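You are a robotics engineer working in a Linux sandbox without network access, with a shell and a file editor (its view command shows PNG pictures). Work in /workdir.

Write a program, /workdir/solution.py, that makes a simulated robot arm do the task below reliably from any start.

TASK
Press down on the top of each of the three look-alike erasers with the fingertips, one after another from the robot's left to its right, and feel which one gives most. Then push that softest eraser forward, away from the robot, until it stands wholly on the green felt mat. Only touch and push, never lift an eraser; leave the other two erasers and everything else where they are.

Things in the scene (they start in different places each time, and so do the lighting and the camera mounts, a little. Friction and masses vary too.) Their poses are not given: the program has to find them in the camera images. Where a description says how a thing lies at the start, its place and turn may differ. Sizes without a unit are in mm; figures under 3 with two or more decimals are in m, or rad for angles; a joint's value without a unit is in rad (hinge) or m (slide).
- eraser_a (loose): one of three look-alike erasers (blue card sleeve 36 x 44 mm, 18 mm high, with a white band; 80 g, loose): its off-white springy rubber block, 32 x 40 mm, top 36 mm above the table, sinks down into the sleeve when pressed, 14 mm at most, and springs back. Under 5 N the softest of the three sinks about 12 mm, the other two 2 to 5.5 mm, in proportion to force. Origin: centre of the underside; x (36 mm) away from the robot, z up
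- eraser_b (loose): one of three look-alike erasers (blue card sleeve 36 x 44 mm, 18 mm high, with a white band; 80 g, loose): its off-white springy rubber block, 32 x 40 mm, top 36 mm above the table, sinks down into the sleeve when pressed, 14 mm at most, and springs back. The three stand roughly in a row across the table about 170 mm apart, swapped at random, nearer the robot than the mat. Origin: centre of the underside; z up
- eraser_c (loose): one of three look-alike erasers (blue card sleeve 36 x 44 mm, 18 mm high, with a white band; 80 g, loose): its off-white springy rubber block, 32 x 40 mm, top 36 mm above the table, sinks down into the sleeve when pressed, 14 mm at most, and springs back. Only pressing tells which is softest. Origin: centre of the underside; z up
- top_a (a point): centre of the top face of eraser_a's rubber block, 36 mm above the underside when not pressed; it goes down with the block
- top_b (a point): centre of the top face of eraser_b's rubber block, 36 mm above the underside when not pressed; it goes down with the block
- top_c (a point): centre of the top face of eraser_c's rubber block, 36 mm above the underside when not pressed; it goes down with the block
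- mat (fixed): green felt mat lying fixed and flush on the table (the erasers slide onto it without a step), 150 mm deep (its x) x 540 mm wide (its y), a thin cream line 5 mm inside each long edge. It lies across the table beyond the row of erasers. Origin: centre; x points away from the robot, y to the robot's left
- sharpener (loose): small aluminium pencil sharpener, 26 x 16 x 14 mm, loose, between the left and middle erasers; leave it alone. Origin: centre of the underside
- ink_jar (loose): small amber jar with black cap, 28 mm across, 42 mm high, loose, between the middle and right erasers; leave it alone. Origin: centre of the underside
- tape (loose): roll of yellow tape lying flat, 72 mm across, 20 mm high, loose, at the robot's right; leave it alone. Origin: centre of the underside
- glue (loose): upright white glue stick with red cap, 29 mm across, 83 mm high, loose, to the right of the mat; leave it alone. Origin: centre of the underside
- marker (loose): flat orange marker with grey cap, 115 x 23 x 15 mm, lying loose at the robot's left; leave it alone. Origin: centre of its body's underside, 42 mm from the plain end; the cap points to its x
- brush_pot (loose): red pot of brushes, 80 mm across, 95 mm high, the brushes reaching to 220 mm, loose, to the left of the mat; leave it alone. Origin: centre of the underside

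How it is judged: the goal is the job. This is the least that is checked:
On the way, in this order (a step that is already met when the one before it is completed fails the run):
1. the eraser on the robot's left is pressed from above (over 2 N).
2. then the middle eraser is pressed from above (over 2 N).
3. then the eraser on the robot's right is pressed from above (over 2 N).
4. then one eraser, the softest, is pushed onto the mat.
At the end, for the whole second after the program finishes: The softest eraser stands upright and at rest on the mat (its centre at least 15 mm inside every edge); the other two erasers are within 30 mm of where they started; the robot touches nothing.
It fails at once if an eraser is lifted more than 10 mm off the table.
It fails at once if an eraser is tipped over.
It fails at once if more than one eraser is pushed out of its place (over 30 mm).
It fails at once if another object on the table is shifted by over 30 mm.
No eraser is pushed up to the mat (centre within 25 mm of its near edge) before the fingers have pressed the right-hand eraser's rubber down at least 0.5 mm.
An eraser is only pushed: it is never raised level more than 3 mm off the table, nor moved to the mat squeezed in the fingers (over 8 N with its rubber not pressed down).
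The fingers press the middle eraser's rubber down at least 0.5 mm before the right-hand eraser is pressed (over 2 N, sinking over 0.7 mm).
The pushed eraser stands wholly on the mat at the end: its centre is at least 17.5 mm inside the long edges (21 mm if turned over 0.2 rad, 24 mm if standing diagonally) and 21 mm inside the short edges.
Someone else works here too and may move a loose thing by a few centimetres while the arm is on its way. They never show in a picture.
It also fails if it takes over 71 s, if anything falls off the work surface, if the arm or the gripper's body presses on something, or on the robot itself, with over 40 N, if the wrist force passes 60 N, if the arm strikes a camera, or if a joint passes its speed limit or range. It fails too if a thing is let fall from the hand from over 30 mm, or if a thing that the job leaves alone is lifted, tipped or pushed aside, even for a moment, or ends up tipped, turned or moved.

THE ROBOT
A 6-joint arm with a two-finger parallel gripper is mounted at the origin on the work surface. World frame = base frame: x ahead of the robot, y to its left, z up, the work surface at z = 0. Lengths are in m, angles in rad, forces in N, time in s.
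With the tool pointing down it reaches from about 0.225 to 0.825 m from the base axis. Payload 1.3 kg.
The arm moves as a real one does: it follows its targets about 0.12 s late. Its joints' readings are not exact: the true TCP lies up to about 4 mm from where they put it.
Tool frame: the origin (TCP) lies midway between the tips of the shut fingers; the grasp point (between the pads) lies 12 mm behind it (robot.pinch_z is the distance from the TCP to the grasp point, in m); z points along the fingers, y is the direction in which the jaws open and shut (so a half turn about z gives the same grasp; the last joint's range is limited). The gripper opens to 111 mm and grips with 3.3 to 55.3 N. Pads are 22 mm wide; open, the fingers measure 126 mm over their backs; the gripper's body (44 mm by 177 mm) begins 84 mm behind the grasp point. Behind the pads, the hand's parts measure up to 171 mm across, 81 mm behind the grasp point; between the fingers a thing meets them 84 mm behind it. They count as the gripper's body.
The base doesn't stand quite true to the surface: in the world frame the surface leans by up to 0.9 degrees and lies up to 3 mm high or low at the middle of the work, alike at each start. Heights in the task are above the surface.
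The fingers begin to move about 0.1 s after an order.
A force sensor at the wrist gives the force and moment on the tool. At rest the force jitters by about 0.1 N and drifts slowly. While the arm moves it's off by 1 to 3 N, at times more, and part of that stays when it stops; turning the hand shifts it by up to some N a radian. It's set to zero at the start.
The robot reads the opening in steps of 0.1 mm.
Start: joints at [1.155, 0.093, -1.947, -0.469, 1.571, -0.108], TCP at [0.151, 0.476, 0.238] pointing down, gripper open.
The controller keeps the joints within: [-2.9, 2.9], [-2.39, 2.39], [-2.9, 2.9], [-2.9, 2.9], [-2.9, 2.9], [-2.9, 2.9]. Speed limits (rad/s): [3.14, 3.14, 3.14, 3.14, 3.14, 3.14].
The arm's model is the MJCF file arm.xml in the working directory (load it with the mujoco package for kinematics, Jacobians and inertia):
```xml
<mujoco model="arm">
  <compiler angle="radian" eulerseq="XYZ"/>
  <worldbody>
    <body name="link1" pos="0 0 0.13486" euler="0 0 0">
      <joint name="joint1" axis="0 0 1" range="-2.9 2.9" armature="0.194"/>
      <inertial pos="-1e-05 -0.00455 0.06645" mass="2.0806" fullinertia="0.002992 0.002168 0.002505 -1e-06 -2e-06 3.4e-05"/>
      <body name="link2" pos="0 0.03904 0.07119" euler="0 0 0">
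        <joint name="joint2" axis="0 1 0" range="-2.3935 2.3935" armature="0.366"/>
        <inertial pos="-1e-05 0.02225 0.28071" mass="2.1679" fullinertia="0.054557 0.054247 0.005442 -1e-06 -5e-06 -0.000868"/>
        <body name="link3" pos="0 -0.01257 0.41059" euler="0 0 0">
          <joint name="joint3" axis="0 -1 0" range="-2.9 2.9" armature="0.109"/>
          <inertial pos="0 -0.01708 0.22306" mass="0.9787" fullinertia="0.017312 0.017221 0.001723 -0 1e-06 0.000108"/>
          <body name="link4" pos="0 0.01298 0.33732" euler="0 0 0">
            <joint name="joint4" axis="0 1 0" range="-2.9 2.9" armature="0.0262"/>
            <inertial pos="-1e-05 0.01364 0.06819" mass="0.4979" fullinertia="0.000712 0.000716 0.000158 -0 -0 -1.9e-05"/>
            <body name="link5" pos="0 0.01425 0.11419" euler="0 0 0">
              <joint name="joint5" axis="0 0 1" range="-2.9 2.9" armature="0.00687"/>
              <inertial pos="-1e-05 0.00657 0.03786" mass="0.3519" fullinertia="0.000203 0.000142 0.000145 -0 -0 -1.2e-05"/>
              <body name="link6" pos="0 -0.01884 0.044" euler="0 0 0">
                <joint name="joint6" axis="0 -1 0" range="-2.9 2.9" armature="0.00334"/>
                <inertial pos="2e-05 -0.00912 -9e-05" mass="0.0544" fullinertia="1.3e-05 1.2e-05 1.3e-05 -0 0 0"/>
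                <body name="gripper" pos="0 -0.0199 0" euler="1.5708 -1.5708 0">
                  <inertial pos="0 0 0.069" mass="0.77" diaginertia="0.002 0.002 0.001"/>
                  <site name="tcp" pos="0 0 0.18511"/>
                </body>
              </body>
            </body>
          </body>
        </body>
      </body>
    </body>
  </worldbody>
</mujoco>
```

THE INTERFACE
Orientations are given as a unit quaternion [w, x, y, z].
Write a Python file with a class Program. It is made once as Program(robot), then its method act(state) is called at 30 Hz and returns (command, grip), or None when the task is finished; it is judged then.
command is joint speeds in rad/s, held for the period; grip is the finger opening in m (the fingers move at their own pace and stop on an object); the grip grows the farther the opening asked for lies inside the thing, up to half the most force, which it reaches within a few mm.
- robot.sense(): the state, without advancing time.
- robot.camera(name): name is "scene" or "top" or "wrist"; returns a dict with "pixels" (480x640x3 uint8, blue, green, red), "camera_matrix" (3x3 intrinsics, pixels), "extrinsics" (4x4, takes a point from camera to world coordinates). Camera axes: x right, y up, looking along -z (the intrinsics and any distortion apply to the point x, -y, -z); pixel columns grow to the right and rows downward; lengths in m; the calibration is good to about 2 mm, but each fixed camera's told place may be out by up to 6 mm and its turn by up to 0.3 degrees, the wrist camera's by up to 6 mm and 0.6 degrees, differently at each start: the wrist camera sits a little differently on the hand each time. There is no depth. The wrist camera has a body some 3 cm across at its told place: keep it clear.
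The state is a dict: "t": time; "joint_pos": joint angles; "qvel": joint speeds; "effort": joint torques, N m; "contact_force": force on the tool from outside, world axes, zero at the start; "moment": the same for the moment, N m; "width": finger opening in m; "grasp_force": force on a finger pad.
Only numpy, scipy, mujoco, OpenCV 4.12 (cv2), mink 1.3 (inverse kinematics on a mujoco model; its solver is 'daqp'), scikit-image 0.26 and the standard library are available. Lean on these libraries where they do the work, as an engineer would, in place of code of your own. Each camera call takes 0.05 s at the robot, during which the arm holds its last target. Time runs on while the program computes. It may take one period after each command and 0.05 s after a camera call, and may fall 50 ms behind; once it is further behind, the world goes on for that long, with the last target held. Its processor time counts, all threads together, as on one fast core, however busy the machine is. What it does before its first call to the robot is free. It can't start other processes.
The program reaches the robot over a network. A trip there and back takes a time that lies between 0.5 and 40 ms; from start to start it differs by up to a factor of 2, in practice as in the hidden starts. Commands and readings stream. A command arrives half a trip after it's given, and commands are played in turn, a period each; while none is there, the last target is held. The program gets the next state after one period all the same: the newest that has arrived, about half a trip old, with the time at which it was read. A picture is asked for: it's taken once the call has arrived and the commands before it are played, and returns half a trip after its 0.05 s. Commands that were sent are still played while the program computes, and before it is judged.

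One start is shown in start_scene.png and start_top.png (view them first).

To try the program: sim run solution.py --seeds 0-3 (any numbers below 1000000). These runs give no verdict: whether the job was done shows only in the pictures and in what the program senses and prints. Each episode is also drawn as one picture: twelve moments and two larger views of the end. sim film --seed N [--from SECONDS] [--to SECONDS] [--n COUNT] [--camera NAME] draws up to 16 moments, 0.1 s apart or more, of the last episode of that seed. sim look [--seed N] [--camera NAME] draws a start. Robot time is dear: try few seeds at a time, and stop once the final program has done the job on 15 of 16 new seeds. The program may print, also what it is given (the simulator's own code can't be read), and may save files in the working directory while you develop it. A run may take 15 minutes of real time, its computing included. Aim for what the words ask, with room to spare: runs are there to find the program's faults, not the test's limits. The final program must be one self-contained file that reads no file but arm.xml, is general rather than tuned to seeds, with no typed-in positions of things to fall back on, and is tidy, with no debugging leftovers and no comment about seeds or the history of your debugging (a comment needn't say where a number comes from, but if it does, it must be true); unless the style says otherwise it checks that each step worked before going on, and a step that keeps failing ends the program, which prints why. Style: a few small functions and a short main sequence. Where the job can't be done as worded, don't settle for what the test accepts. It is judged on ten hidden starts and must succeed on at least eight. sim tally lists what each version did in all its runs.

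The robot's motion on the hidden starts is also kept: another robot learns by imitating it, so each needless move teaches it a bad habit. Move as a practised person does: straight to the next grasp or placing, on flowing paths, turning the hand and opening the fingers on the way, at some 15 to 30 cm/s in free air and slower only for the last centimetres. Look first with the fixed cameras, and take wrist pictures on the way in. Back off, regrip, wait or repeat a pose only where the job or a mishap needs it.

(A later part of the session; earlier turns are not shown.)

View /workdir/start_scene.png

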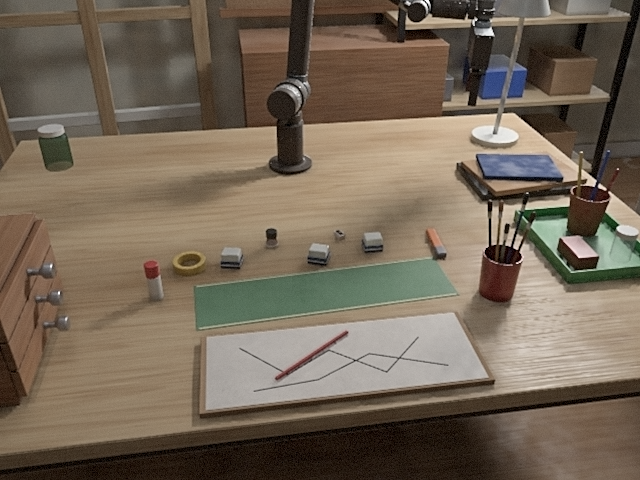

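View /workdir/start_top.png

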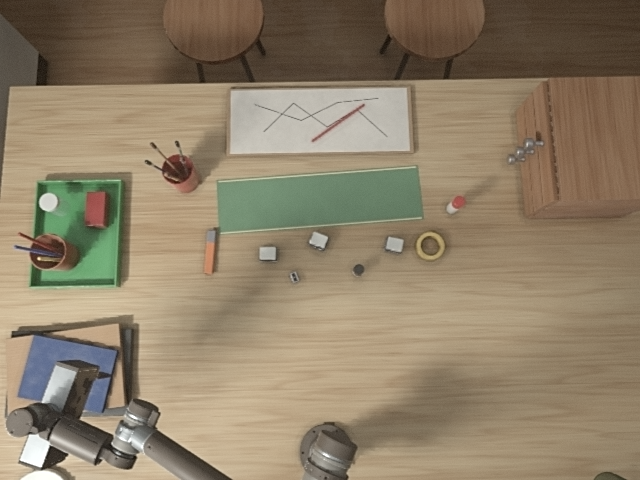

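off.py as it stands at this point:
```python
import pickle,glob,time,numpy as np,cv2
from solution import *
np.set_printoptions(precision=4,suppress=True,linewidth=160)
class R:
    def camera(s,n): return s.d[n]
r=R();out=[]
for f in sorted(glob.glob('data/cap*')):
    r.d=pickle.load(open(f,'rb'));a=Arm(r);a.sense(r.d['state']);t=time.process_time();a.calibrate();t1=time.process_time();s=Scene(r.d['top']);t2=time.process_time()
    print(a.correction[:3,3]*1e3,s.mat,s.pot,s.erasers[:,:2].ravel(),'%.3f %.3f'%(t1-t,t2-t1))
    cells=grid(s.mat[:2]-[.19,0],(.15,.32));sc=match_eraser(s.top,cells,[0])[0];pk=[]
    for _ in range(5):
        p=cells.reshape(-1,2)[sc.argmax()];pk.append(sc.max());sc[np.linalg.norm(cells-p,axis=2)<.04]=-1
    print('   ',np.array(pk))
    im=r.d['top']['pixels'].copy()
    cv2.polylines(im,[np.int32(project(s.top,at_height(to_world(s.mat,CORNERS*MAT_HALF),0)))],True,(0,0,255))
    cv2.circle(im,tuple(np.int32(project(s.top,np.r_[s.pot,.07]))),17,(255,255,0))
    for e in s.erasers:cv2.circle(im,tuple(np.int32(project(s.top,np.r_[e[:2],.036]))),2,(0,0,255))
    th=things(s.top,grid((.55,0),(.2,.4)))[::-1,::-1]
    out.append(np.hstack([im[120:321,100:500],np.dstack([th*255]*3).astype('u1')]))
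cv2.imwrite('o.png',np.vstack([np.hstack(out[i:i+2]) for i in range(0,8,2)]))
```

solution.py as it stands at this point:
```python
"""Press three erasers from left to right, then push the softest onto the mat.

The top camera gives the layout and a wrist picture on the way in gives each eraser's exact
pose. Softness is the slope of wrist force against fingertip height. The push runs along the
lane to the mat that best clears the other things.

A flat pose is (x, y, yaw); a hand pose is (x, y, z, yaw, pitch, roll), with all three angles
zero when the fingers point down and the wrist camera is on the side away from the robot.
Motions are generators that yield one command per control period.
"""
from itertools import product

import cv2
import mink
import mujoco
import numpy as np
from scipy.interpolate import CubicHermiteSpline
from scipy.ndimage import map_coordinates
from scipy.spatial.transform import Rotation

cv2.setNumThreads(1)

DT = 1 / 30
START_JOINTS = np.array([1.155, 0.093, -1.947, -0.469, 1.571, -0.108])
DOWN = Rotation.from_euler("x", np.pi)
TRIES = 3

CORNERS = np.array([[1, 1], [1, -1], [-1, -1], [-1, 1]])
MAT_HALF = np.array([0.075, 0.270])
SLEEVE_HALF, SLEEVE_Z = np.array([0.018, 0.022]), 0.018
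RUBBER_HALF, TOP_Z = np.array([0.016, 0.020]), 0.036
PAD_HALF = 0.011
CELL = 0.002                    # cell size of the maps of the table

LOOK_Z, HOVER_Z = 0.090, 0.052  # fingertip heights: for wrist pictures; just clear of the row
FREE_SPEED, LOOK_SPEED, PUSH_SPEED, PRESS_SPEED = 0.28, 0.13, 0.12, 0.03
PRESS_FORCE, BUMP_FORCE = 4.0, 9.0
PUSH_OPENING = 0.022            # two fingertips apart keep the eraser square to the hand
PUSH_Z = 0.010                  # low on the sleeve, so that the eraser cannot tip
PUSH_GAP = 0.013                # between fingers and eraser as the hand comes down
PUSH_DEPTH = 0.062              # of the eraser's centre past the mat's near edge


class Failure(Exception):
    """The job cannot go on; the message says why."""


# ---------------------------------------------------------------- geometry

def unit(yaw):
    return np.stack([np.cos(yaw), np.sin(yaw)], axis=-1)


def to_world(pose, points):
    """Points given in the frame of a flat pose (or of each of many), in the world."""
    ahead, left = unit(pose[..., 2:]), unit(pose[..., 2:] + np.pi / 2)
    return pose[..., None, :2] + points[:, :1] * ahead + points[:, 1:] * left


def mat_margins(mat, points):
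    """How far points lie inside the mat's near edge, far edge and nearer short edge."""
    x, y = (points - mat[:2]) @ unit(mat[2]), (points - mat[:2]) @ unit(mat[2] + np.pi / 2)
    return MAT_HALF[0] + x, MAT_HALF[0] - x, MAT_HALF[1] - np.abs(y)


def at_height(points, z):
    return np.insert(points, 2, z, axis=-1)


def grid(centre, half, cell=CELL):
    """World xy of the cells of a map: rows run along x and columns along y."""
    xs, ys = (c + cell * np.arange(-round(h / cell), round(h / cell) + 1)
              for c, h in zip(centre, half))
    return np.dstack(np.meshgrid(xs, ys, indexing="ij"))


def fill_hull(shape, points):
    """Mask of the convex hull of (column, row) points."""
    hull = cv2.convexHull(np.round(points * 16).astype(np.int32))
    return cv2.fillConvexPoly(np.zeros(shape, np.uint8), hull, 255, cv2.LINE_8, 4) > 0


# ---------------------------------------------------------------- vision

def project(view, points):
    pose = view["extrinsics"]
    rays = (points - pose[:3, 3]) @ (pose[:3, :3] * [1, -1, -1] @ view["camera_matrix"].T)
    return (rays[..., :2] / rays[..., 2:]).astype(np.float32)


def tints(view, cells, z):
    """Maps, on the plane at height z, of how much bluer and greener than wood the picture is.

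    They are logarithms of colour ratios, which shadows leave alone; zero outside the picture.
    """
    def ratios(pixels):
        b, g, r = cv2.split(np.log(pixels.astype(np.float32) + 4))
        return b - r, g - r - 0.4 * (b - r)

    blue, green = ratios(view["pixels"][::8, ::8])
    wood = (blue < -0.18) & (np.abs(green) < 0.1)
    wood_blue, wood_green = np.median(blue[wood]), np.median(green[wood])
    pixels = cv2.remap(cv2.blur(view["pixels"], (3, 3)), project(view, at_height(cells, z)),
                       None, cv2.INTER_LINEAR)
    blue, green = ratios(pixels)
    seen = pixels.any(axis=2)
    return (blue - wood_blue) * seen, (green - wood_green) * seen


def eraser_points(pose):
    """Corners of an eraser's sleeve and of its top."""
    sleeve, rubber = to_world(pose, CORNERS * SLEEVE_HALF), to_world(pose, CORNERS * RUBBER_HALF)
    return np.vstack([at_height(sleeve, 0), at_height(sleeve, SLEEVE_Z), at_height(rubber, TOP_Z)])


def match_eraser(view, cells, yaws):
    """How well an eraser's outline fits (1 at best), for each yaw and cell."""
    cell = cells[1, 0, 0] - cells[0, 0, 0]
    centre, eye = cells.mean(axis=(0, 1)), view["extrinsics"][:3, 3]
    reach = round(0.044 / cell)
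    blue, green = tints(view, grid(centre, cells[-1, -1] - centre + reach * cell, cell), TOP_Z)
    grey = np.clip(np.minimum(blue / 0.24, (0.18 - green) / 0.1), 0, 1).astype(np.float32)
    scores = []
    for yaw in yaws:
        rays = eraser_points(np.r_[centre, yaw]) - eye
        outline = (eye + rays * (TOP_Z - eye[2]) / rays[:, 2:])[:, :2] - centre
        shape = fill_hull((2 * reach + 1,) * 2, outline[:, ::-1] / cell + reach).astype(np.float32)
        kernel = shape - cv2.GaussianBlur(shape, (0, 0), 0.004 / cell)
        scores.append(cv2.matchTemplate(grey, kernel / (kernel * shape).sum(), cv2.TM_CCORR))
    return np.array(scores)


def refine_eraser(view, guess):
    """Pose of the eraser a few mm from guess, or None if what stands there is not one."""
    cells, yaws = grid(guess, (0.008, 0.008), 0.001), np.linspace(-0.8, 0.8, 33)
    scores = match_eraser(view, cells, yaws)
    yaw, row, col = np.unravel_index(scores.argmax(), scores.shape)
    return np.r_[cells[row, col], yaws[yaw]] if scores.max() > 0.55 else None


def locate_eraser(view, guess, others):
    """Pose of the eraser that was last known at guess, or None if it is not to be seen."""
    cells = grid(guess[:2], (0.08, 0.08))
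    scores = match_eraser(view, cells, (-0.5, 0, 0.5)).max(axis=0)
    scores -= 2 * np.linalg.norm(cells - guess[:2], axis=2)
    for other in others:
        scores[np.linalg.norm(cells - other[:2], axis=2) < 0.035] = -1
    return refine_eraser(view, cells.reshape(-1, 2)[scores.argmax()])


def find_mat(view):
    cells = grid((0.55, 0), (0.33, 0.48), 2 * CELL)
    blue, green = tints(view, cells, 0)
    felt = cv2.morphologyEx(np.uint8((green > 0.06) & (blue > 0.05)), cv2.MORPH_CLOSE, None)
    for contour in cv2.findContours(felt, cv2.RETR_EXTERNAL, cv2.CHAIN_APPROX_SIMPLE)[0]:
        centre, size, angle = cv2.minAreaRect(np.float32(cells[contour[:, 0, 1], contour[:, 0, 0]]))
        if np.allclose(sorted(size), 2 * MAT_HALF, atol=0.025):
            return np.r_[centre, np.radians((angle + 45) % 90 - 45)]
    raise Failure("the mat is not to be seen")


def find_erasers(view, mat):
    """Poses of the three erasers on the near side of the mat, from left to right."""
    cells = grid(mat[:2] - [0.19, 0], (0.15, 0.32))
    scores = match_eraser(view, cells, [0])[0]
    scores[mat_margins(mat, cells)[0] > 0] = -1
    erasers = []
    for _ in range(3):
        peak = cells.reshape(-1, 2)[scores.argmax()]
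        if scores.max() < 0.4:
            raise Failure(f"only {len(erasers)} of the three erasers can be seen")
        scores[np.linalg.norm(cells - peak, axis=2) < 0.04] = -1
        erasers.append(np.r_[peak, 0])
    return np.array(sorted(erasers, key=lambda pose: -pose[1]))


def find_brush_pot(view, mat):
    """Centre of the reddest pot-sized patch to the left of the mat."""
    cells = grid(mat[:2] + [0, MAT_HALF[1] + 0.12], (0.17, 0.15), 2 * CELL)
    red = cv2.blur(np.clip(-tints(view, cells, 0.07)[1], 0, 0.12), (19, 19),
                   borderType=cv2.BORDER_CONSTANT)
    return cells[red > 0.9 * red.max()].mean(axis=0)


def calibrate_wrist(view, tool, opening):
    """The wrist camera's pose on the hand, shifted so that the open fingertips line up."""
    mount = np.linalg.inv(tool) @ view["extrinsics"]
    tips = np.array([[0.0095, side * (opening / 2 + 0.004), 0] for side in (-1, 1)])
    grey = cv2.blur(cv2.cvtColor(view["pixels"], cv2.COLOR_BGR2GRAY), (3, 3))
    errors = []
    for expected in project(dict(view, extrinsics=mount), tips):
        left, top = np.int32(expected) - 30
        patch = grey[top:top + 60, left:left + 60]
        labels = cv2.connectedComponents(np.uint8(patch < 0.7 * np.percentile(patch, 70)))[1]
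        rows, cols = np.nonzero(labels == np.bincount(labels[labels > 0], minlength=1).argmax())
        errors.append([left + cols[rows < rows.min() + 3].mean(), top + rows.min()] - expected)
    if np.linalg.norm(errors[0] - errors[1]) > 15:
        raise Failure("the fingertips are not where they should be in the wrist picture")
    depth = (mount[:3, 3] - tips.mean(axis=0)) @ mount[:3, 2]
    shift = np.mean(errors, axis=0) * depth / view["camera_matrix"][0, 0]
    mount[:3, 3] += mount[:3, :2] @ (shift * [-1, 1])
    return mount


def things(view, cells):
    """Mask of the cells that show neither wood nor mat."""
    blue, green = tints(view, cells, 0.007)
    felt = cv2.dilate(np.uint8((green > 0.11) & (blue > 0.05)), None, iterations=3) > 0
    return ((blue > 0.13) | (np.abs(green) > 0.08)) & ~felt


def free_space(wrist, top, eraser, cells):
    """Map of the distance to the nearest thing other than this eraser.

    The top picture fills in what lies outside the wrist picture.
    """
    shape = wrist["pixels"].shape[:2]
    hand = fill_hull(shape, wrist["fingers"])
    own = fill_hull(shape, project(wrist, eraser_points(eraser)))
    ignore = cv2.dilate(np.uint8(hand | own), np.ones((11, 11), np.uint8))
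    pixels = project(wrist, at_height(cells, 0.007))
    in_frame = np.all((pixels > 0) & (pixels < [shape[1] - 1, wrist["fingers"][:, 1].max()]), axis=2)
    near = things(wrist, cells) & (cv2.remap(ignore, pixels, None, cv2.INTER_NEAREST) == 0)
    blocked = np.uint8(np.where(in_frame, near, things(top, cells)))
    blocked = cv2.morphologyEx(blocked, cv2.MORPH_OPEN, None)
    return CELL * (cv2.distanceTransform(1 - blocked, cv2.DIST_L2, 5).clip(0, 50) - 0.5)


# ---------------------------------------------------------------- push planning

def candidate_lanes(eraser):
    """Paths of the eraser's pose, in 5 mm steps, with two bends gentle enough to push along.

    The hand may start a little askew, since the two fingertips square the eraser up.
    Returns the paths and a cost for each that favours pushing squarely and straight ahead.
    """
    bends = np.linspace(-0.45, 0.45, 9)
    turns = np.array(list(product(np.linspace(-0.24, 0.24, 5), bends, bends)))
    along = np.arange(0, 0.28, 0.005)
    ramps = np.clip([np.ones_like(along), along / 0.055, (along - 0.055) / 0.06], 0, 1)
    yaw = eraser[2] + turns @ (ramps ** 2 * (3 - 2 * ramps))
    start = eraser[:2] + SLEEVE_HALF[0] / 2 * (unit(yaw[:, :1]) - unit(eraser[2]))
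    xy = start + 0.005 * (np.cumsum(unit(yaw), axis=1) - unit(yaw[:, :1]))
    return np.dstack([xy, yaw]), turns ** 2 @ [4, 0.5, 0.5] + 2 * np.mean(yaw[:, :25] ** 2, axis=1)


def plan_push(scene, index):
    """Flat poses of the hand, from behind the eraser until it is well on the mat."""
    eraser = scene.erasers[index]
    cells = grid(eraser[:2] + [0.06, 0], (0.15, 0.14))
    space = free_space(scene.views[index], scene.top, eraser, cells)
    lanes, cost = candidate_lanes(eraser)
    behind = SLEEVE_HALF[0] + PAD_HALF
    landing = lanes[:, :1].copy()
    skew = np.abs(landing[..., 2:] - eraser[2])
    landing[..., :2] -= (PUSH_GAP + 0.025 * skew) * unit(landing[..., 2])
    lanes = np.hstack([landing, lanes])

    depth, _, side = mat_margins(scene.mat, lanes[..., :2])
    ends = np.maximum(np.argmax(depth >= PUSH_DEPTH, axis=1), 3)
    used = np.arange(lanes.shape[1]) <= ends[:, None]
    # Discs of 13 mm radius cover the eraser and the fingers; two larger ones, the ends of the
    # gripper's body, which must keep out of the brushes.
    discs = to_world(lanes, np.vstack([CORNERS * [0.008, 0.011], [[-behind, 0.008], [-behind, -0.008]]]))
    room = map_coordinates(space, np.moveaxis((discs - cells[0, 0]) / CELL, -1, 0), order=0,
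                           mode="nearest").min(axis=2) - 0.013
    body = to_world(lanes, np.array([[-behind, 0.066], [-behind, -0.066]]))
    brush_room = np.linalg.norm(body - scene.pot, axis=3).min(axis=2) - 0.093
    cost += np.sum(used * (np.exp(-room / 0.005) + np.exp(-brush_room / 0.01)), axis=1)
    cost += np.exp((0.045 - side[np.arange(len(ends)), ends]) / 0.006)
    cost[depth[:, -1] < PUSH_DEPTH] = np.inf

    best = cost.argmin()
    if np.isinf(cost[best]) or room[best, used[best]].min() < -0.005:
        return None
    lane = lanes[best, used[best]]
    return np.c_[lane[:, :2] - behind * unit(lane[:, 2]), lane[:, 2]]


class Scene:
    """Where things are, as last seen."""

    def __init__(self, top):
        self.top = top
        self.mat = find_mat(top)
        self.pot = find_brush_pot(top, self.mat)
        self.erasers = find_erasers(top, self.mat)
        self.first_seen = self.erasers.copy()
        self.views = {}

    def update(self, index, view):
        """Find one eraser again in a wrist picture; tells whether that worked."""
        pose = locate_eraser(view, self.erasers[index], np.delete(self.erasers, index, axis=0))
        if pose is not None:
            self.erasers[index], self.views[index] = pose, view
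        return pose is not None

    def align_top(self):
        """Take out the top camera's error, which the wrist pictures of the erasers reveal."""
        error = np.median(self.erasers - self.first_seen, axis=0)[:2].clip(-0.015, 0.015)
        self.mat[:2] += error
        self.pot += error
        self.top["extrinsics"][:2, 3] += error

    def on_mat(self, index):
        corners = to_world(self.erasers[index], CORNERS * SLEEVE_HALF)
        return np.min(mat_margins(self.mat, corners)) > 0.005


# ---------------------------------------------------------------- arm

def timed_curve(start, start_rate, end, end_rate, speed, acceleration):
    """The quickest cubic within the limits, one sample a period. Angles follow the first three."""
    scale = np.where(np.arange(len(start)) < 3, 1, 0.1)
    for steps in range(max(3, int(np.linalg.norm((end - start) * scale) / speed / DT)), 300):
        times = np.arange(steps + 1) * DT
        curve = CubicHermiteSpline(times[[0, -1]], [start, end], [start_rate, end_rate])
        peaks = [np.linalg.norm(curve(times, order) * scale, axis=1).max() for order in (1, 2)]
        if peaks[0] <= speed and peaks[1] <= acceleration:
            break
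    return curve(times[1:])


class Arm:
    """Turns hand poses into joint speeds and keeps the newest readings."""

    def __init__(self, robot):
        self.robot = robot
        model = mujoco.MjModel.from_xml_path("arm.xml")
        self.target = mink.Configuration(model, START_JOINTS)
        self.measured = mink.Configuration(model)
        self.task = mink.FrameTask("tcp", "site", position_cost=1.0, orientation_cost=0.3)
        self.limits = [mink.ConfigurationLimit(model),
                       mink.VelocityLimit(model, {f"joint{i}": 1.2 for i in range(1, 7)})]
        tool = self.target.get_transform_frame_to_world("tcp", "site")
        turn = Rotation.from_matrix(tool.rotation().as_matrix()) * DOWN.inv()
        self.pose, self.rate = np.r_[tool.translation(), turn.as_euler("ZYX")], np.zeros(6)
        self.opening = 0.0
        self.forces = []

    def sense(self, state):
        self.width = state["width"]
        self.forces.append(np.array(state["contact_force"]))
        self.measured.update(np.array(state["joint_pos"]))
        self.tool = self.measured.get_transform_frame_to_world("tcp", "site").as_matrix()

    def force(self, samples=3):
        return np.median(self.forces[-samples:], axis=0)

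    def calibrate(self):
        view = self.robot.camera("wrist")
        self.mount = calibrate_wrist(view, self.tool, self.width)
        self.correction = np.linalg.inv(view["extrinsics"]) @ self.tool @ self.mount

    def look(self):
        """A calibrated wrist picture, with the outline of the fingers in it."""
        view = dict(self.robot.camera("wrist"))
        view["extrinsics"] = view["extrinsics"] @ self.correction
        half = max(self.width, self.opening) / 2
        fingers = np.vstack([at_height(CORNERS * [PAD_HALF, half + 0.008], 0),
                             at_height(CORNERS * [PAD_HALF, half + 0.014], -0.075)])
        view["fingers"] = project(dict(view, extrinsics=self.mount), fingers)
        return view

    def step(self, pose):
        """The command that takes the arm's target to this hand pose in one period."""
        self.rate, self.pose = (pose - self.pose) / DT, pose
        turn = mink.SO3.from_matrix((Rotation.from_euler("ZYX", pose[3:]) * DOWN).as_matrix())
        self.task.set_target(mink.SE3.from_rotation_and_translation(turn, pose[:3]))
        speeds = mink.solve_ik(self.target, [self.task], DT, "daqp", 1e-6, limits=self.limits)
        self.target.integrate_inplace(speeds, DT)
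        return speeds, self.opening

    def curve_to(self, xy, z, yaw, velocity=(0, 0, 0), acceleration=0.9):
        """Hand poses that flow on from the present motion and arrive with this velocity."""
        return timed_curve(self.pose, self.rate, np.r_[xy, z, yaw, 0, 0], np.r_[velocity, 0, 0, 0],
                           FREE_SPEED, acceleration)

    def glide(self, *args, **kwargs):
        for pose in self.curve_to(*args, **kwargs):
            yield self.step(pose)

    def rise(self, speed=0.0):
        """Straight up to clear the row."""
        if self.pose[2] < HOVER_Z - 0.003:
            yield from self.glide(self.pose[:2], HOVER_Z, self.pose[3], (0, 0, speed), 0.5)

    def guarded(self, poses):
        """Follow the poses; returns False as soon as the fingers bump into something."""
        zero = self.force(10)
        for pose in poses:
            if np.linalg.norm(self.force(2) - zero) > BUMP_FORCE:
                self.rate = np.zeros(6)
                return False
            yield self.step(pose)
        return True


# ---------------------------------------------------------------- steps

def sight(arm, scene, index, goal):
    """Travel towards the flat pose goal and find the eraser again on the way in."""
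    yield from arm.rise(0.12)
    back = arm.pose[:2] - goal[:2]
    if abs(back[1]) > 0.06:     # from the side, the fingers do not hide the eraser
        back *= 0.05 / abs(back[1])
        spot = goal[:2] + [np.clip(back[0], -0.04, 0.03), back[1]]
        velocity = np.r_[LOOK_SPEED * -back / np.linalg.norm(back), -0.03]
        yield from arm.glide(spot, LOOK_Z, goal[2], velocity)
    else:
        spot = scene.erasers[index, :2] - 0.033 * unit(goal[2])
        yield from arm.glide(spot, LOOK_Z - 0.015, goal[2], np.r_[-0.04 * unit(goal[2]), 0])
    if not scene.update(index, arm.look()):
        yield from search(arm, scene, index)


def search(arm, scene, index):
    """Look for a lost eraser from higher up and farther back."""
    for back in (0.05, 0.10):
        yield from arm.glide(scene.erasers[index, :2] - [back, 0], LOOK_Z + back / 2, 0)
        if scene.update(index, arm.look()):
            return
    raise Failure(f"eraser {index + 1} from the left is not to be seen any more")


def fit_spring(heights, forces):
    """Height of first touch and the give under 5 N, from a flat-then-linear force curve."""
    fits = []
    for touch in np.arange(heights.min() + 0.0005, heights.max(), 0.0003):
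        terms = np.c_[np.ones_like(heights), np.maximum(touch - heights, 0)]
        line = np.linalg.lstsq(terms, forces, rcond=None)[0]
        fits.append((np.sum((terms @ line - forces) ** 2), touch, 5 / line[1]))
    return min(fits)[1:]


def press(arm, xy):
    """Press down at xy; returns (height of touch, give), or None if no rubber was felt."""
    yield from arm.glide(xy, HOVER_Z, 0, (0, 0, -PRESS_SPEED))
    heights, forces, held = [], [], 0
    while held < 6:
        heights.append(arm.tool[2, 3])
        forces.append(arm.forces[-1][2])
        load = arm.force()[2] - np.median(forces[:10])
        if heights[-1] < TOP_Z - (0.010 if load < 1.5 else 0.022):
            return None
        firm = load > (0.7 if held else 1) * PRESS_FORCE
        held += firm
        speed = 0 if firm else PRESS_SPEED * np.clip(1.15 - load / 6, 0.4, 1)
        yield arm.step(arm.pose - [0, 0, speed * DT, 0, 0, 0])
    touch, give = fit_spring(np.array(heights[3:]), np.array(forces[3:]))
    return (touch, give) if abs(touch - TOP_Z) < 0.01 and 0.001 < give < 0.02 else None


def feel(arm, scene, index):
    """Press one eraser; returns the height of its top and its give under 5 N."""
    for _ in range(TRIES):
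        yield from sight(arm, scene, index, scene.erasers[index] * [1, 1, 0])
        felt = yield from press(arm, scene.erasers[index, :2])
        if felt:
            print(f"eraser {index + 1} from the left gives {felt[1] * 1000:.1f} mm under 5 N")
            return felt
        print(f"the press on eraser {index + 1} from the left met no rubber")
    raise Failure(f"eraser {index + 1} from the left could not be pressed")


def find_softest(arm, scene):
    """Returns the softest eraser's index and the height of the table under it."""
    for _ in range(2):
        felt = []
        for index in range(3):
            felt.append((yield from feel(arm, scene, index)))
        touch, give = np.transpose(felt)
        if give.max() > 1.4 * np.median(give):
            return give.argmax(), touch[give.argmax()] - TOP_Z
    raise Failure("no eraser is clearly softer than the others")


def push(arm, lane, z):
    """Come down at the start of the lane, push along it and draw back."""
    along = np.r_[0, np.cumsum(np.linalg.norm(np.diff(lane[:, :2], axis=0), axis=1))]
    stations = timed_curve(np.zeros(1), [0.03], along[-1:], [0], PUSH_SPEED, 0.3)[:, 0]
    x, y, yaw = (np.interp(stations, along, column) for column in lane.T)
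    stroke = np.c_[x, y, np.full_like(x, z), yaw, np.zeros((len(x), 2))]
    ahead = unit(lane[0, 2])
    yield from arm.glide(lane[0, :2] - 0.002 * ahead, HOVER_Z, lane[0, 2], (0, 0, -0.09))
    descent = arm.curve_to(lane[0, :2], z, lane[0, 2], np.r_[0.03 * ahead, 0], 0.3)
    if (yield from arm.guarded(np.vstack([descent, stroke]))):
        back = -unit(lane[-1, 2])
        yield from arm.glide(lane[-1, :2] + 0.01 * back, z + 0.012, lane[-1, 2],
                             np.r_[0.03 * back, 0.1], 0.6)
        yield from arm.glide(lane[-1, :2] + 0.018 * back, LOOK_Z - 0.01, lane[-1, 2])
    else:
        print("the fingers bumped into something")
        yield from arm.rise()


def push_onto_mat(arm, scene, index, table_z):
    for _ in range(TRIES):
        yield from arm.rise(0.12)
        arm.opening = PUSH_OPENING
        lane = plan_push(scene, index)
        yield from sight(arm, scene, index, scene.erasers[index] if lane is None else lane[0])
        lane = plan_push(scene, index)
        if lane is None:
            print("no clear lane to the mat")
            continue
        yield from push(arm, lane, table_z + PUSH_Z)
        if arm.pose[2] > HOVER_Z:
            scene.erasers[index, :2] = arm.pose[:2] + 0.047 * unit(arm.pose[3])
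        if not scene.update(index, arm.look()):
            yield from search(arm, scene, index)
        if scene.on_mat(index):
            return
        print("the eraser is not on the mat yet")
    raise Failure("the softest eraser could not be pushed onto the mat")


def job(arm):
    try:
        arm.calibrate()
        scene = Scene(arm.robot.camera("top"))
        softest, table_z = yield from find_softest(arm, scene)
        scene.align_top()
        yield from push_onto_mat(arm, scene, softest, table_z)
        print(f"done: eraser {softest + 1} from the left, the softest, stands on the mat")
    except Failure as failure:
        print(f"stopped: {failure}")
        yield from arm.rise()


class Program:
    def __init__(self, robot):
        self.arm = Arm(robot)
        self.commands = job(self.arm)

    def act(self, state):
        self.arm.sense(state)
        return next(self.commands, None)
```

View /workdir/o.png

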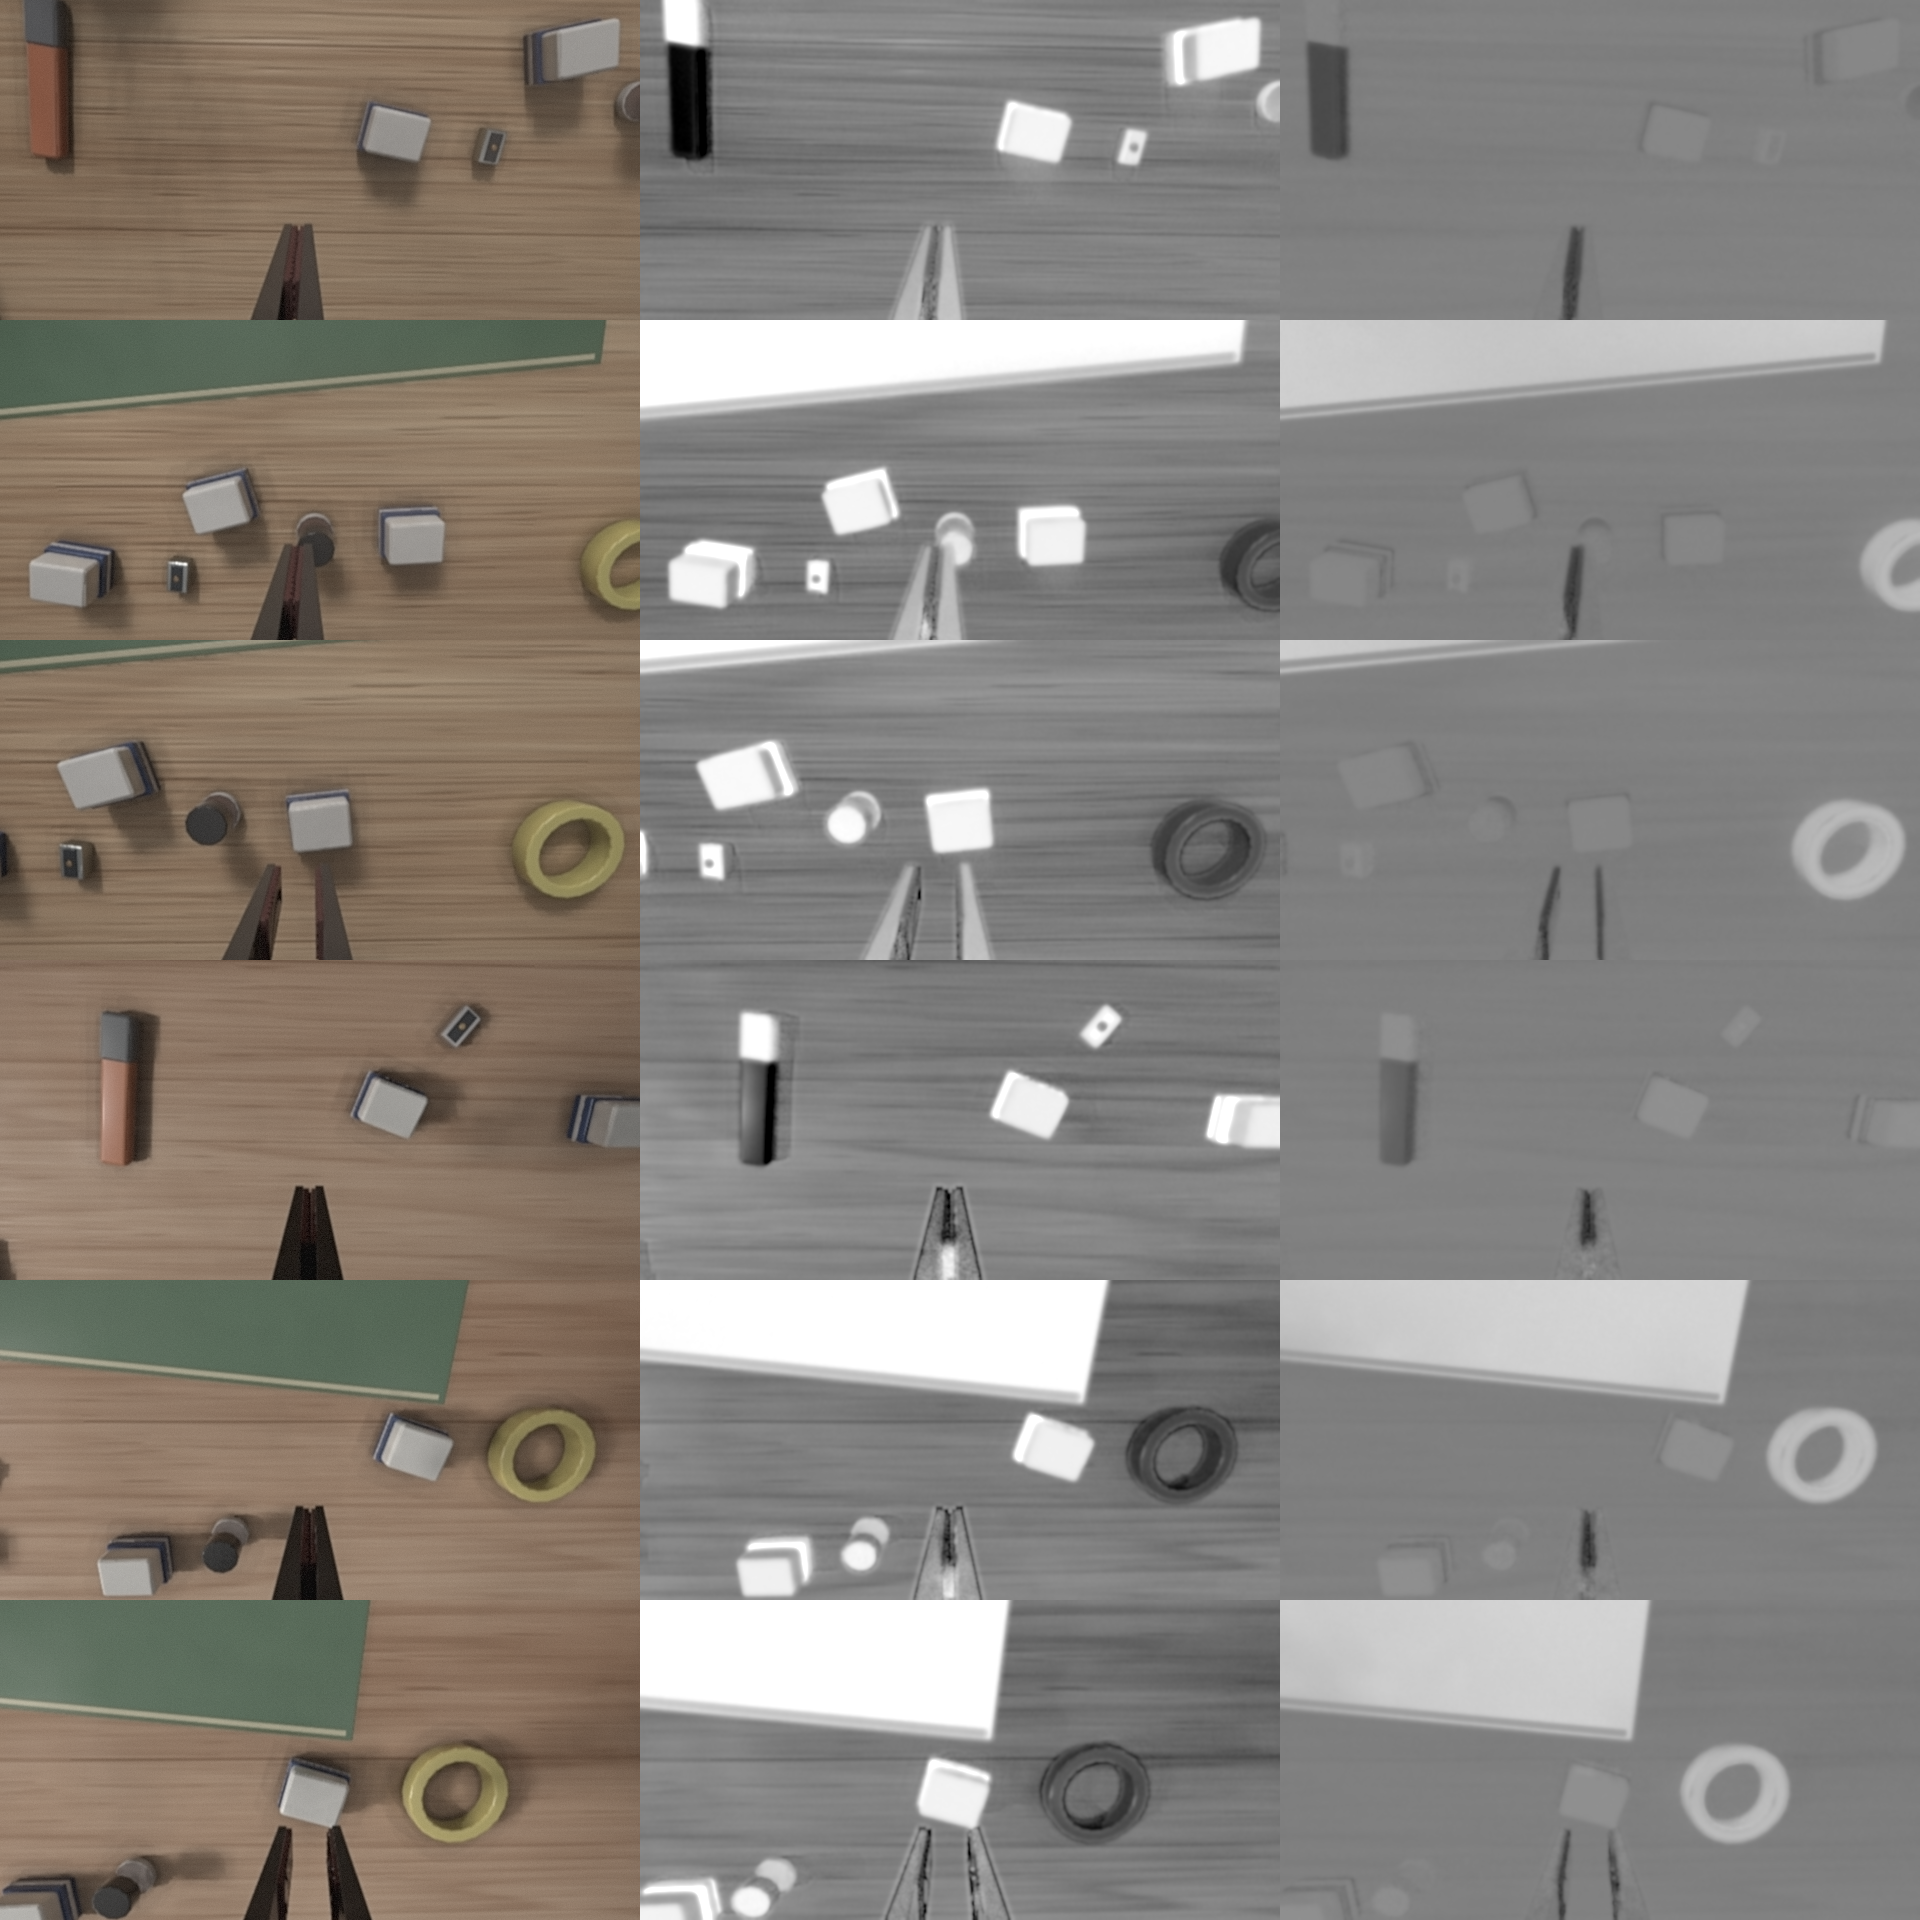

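```bash
cd /workdir; python - <<'E'
s=open('solution.py').read()
s=s.replace("def match_eraser(view, cells, yaws):","def match_eraser(view, cells, yaws, blur=0.012):")
s=s.replace("(0, 0), 0.004 / cell)","(0, 0), blur / cell)").replace("scores = match_eraser(view, cells, yaws)\n","scores = match_eraser(view, cells, yaws, blur=0.004)\n")
s=s.replace("reach = round(0.044 / cell)","reach = round((0.034 + 2 * blur) / cell)")
open('solution.py','w').write(s)
E
python off.py
```

View /workdir/o.png

```text
[3.3412 2.9408 0.    ] [0.6333 0.0333 0.0841] [0.648  0.3575] [ 0.4353  0.1493  0.4913  0.0293  0.4593 -0.1087] 0.002 0.027
    [0.7354 0.6899 0.6831 0.1951 0.1757]
[-1.0154  1.1051  0.    ] [ 0.6206 -0.017   0.0159] [0.7094 0.4315] [ 0.4086  0.205   0.4706 -0.035   0.4466 -0.209 ] 0.002 0.023
    [0.6078 0.6038 0.5289 0.3033 0.2141]
[-2.6069  3.9899 -0.    ] [ 0.6489 -0.0096 -0.1055] [0.7249 0.4051] [ 0.4349  0.1424  0.4249 -0.0296  0.5149 -0.2416] 0.001 0.022
    [0.6797 0.5815 0.5769 0.2391 0.2185]
[-2.2103  4.2378  0.    ] [ 0.6351 -0.0083 -0.0849] [0.7025 0.4457] [ 0.4891  0.1777  0.4591  0.0417  0.4951 -0.1723] 0.001 0.022
    [0.7054 0.6633 0.6618 0.3283 0.2   ]
[-1.0607 -2.2975  0.    ] [ 0.6523 -0.     -0.0954] [0.7001 0.3935] [ 0.5023  0.166   0.4383 -0.012   0.4303 -0.124 ] 0.001 0.020
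    [0.655  0.5965 0.594  0.2585 0.2048]
[-2.3977 -4.6709  0.    ] [ 0.6506  0.0151 -0.0508] [0.646  0.3949] [ 0.4506  0.1851  0.4346 -0.0049  0.4986 -0.1549] 0.001 0.028
    [0.5609 0.5449 0.5339 0.2499 0.2034]
[-2.77    2.1551  0.    ] [ 0.6377 -0.0097 -0.0253] [0.6354 0.4143] [ 0.5077  0.2283  0.4277  0.0203  0.4177 -0.2057] 0.001 0.021
    [0.7064 0.656  0.6508 0.1569 0.1541]
[ 0.7064  1.1134 -0.    ] [ 0.6432  0.0197 -0.0555] [0.7079 0.3974] [ 0.4272  0.2417  0.4452 -0.0443  0.4492 -0.2223] 0.001 0.044
    [0.6957 0.6891 0.61   0.2882 0.234 ]
```

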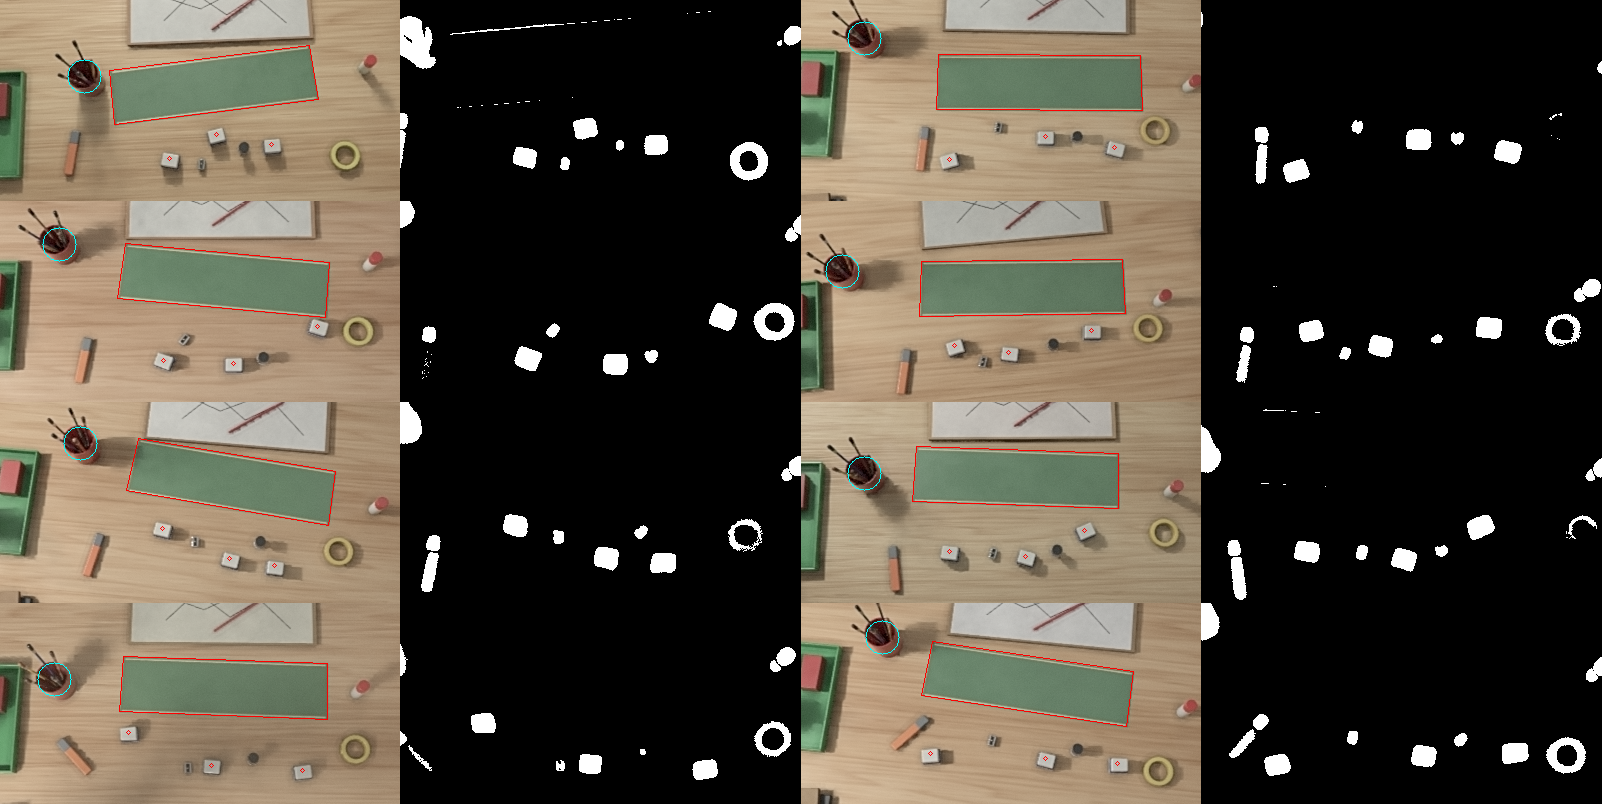

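```bash
cd /workdir; python - <<'E'
s=open('solution.py').read()
a=s.index("def tints(");b=s.index("def eraser_points")
s=s[:a]+'''def tints(view, cells, z):
    """Maps, on the plane at height z, of how much bluer, greener and lighter than wood it looks.

    They are logarithms of ratios, so shadows hardly touch the first two; zero outside the picture.
    """
    def logs(pixels):
        b, g, r = cv2.split(np.log(pixels.astype(np.float32) + 4))
        return np.array([b - r, g - r - 0.4 * (b - r), g])

    sample = logs(view["pixels"][::8, ::8])
    wood = np.median(sample[:, (sample[0] < -0.18) & (np.abs(sample[1]) < 0.1) & (sample[2] > 4.3)], axis=1)
    pixels = cv2.remap(cv2.blur(view["pixels"], (3, 3)), project(view, at_height(cells, z)),
                       None, cv2.INTER_LINEAR)
    return (logs(pixels) - wood[:, None, None]) * pixels.any(axis=2)


'''+s[b:]
s=s.replace("    blue, green = tints(view, grid(centre, cells[-1, -1] - centre + reach * cell, cell), TOP_Z)","    padded = grid(centre, cells[-1, -1] - centre + reach * cell, cell)\n    blue, green, light = tints(view, padded, TOP_Z)")
s=s.replace("    return np.array(scores)\n","    return np.array(scores) * np.clip((light[reach:-reach, reach:-reach] + 0.55) / 0.4, 0, 1)\n")
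s=s.replace("blue, green = tints(view, cells, 0)","blue, green, _ = tints(view, cells, 0)")
s=s.replace("blue, green = tints(view, cells, 0.007)","blue, green, light = tints(view, cells, 0.007)")
s=s.replace("((blue > 0.13) | (np.abs(green) > 0.08)) & ~felt","((np.abs(blue) > 0.13) | (np.abs(green) > 0.06) | (light < -0.7)) & ~felt")
s=s.replace("scores.max() < 0.4:","scores.max() < 0.3:")
open('solution.py','w').write(s)
E
python off.py | grep '^  '
cat > tail.py <<'E'


import pickle, time
_P = Program
class _R:
    def __init__(s, r, o): s.r, s.o = r, o
    def camera(s, n):
        v = s.r.camera(n); s.o.ev.append(('pic', s.o.t, n, {k: np.array(x) for k, x in v.items()})); return v
class Program(_P):
    def __init__(s, robot):
        s.ev, s.log, s.t = [], [], 0
        super().__init__(_R(robot, s)); s.robot = robot
        global plan_push
        up, pp = Scene.update, plan_push
        def update(sc, i, view):
            old = sc.erasers[i].copy(); ok = up(sc, i, view); s.sc = sc
            s.ev.append(('upd', s.t, i, view, old, sc.erasers.copy(), ok))
            print('t %.1f upd' % s.t, i, ok, np.round((sc.erasers[i] - old)[:2] * 1e3), 'yaw %.2f' % sc.erasers[i, 2]); return ok
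        def plan(sc, i):
            l = pp(sc, i); s.ev.append(('plan', s.t, i, sc.views[i], sc.erasers.copy(), l, sc.mat.copy(), sc.pot.copy())); s.i = i; return l
        Scene.update, plan_push = update, plan
    def act(s, st):
        s.t = st['t']; c = time.process_time(); r = super().act(st); a = s.arm
        s.log.append(dict(st, cmd=a.pose.copy(), fk=a.tool[:3, 3].copy(), cpu=time.process_time() - c))
        if r is None:
            f = '/workdir/data/run_%d.pkl' % time.time_ns()
            sc = getattr(s, 'sc', None)
            if hasattr(s, 'i'): print('margins', np.round(np.array(mat_margins(sc.mat, sc.erasers[s.i, :2])) * 1e3), 'cpu %.3f' % max(l['cpu'] for l in s.log), f[-16:-4])
            pickle.dump(dict(log=s.log, ev=s.ev, scene=sc and sc.__dict__, end={n: s.robot.camera(n) for n in ('top', 'scene')}), open(f, 'wb'))
        return r
E
cat solution.py tail.py > dev.py; sim run dev.py --seeds 0-2
```

View /workdir/o.png

```text
    [0.7356 0.6899 0.6833 0.1943 0.1755]
    [0.6256 0.6241 0.5444 0.3023 0.1827]
    [0.6916 0.5904 0.588  0.2152 0.1842]
    [0.7084 0.675  0.6737 0.3239 0.1883]
    [0.6608 0.6039 0.601  0.2559 0.2033]
    [0.5675 0.5553 0.5436 0.2506 0.1867]
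    [0.7117 0.6651 0.6577 0.1609 0.15  ]
    [0.7037 0.6966 0.6201 0.2833 0.2284]
seed 0: ran (18.69 s, 0.07 s of it while the program computed)
  peaks (forces smoothed over 0.04 s; joint_speed as a share of its limit): {'wrist_N': 9.85, 'joint_speed': 0.22}
  printed:
    t 2.2 upd 0 True [-4. -1.] yaw -0.35
    eraser 1 from the left gives 13.0 mm under 5 N
    t 5.2 upd 1 True [-5. -3.] yaw 0.00
    eraser 2 from the left gives 2.7 mm under 5 N
    t 8.2 upd 2 True [-1. -5.] yaw -0.30
    eraser 3 from the left gives 5.1 mm under 5 N
    t 12.1 upd 0 True [-8. -1.] yaw -0.30
    t 17.2 upd 0 True [-1.  3.] yaw 0.05
    done: eraser 1 from the left, the softest, stands on the mat
    margins [63. 87. 96.] cpu 0.196 704509507967
seed 1: ran (15.99 s, 0.06 s of it while the program computed)
  peaks (forces smoothed over 0.04 s; joint_speed as a share of its limit): {'wrist_N': 9.38, 'joint_speed': 0.26}
  printed:
    t 2.2 upd 0 True [ 4. -9.] yaw -0.20
    eraser 1 from the left gives 2.9 mm under 5 N
    t 4.7 upd 1 True [  4. -11.] yaw 0.25
    eraser 2 from the left gives 5.2 mm under 5 N
    t 7.3 upd 2 True [  4. -14.] yaw 0.05
    eraser 3 from the left gives 12.1 mm under 5 N
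    t 10.2 upd 2 True [-6. -1.] yaw 0.05
    t 14.5 upd 2 True [0. 1.] yaw 0.05
    done: eraser 3 from the left, the softest, stands on the mat
    margins [ 64.  86. 134.] cpu 0.229 701394432043
seed 2: ran (15.71 s, 0.14 s of it while the program computed)
  peaks (forces smoothed over 0.04 s; joint_speed as a share of its limit): {'wrist_N': 9.33, 'joint_speed': 0.26}; upsets: ['eraser_a was moved 19 mm at 2.4 s']
  printed:
    t 2.2 upd 0 True [-9. -3.] yaw 0.20
    eraser 1 from the left gives 5.2 mm under 5 N
    t 4.9 upd 1 True [  7. -12.] yaw -0.25
    eraser 2 from the left gives 2.7 mm under 5 N
    t 7.8 upd 2 True [-8. -6.] yaw -0.15
    eraser 3 from the left gives 11.9 mm under 5 N
    t 10.6 upd 2 True [-7. -1.] yaw -0.10
    t 14.2 upd 2 True [-1.  0.] yaw 0.00
    done: eraser 3 from the left, the softest, stands on the mat
    margins [ 61.  89. 104.] cpu 0.220 703490323311
seed 0 drawn, picture: /workdir/pics/film_13_0.png
seed 1 drawn, picture: /workdir/pics/film_13_1.png
seed 2 drawn, picture: /workdir/pics/film_13_2.png
3 run
```

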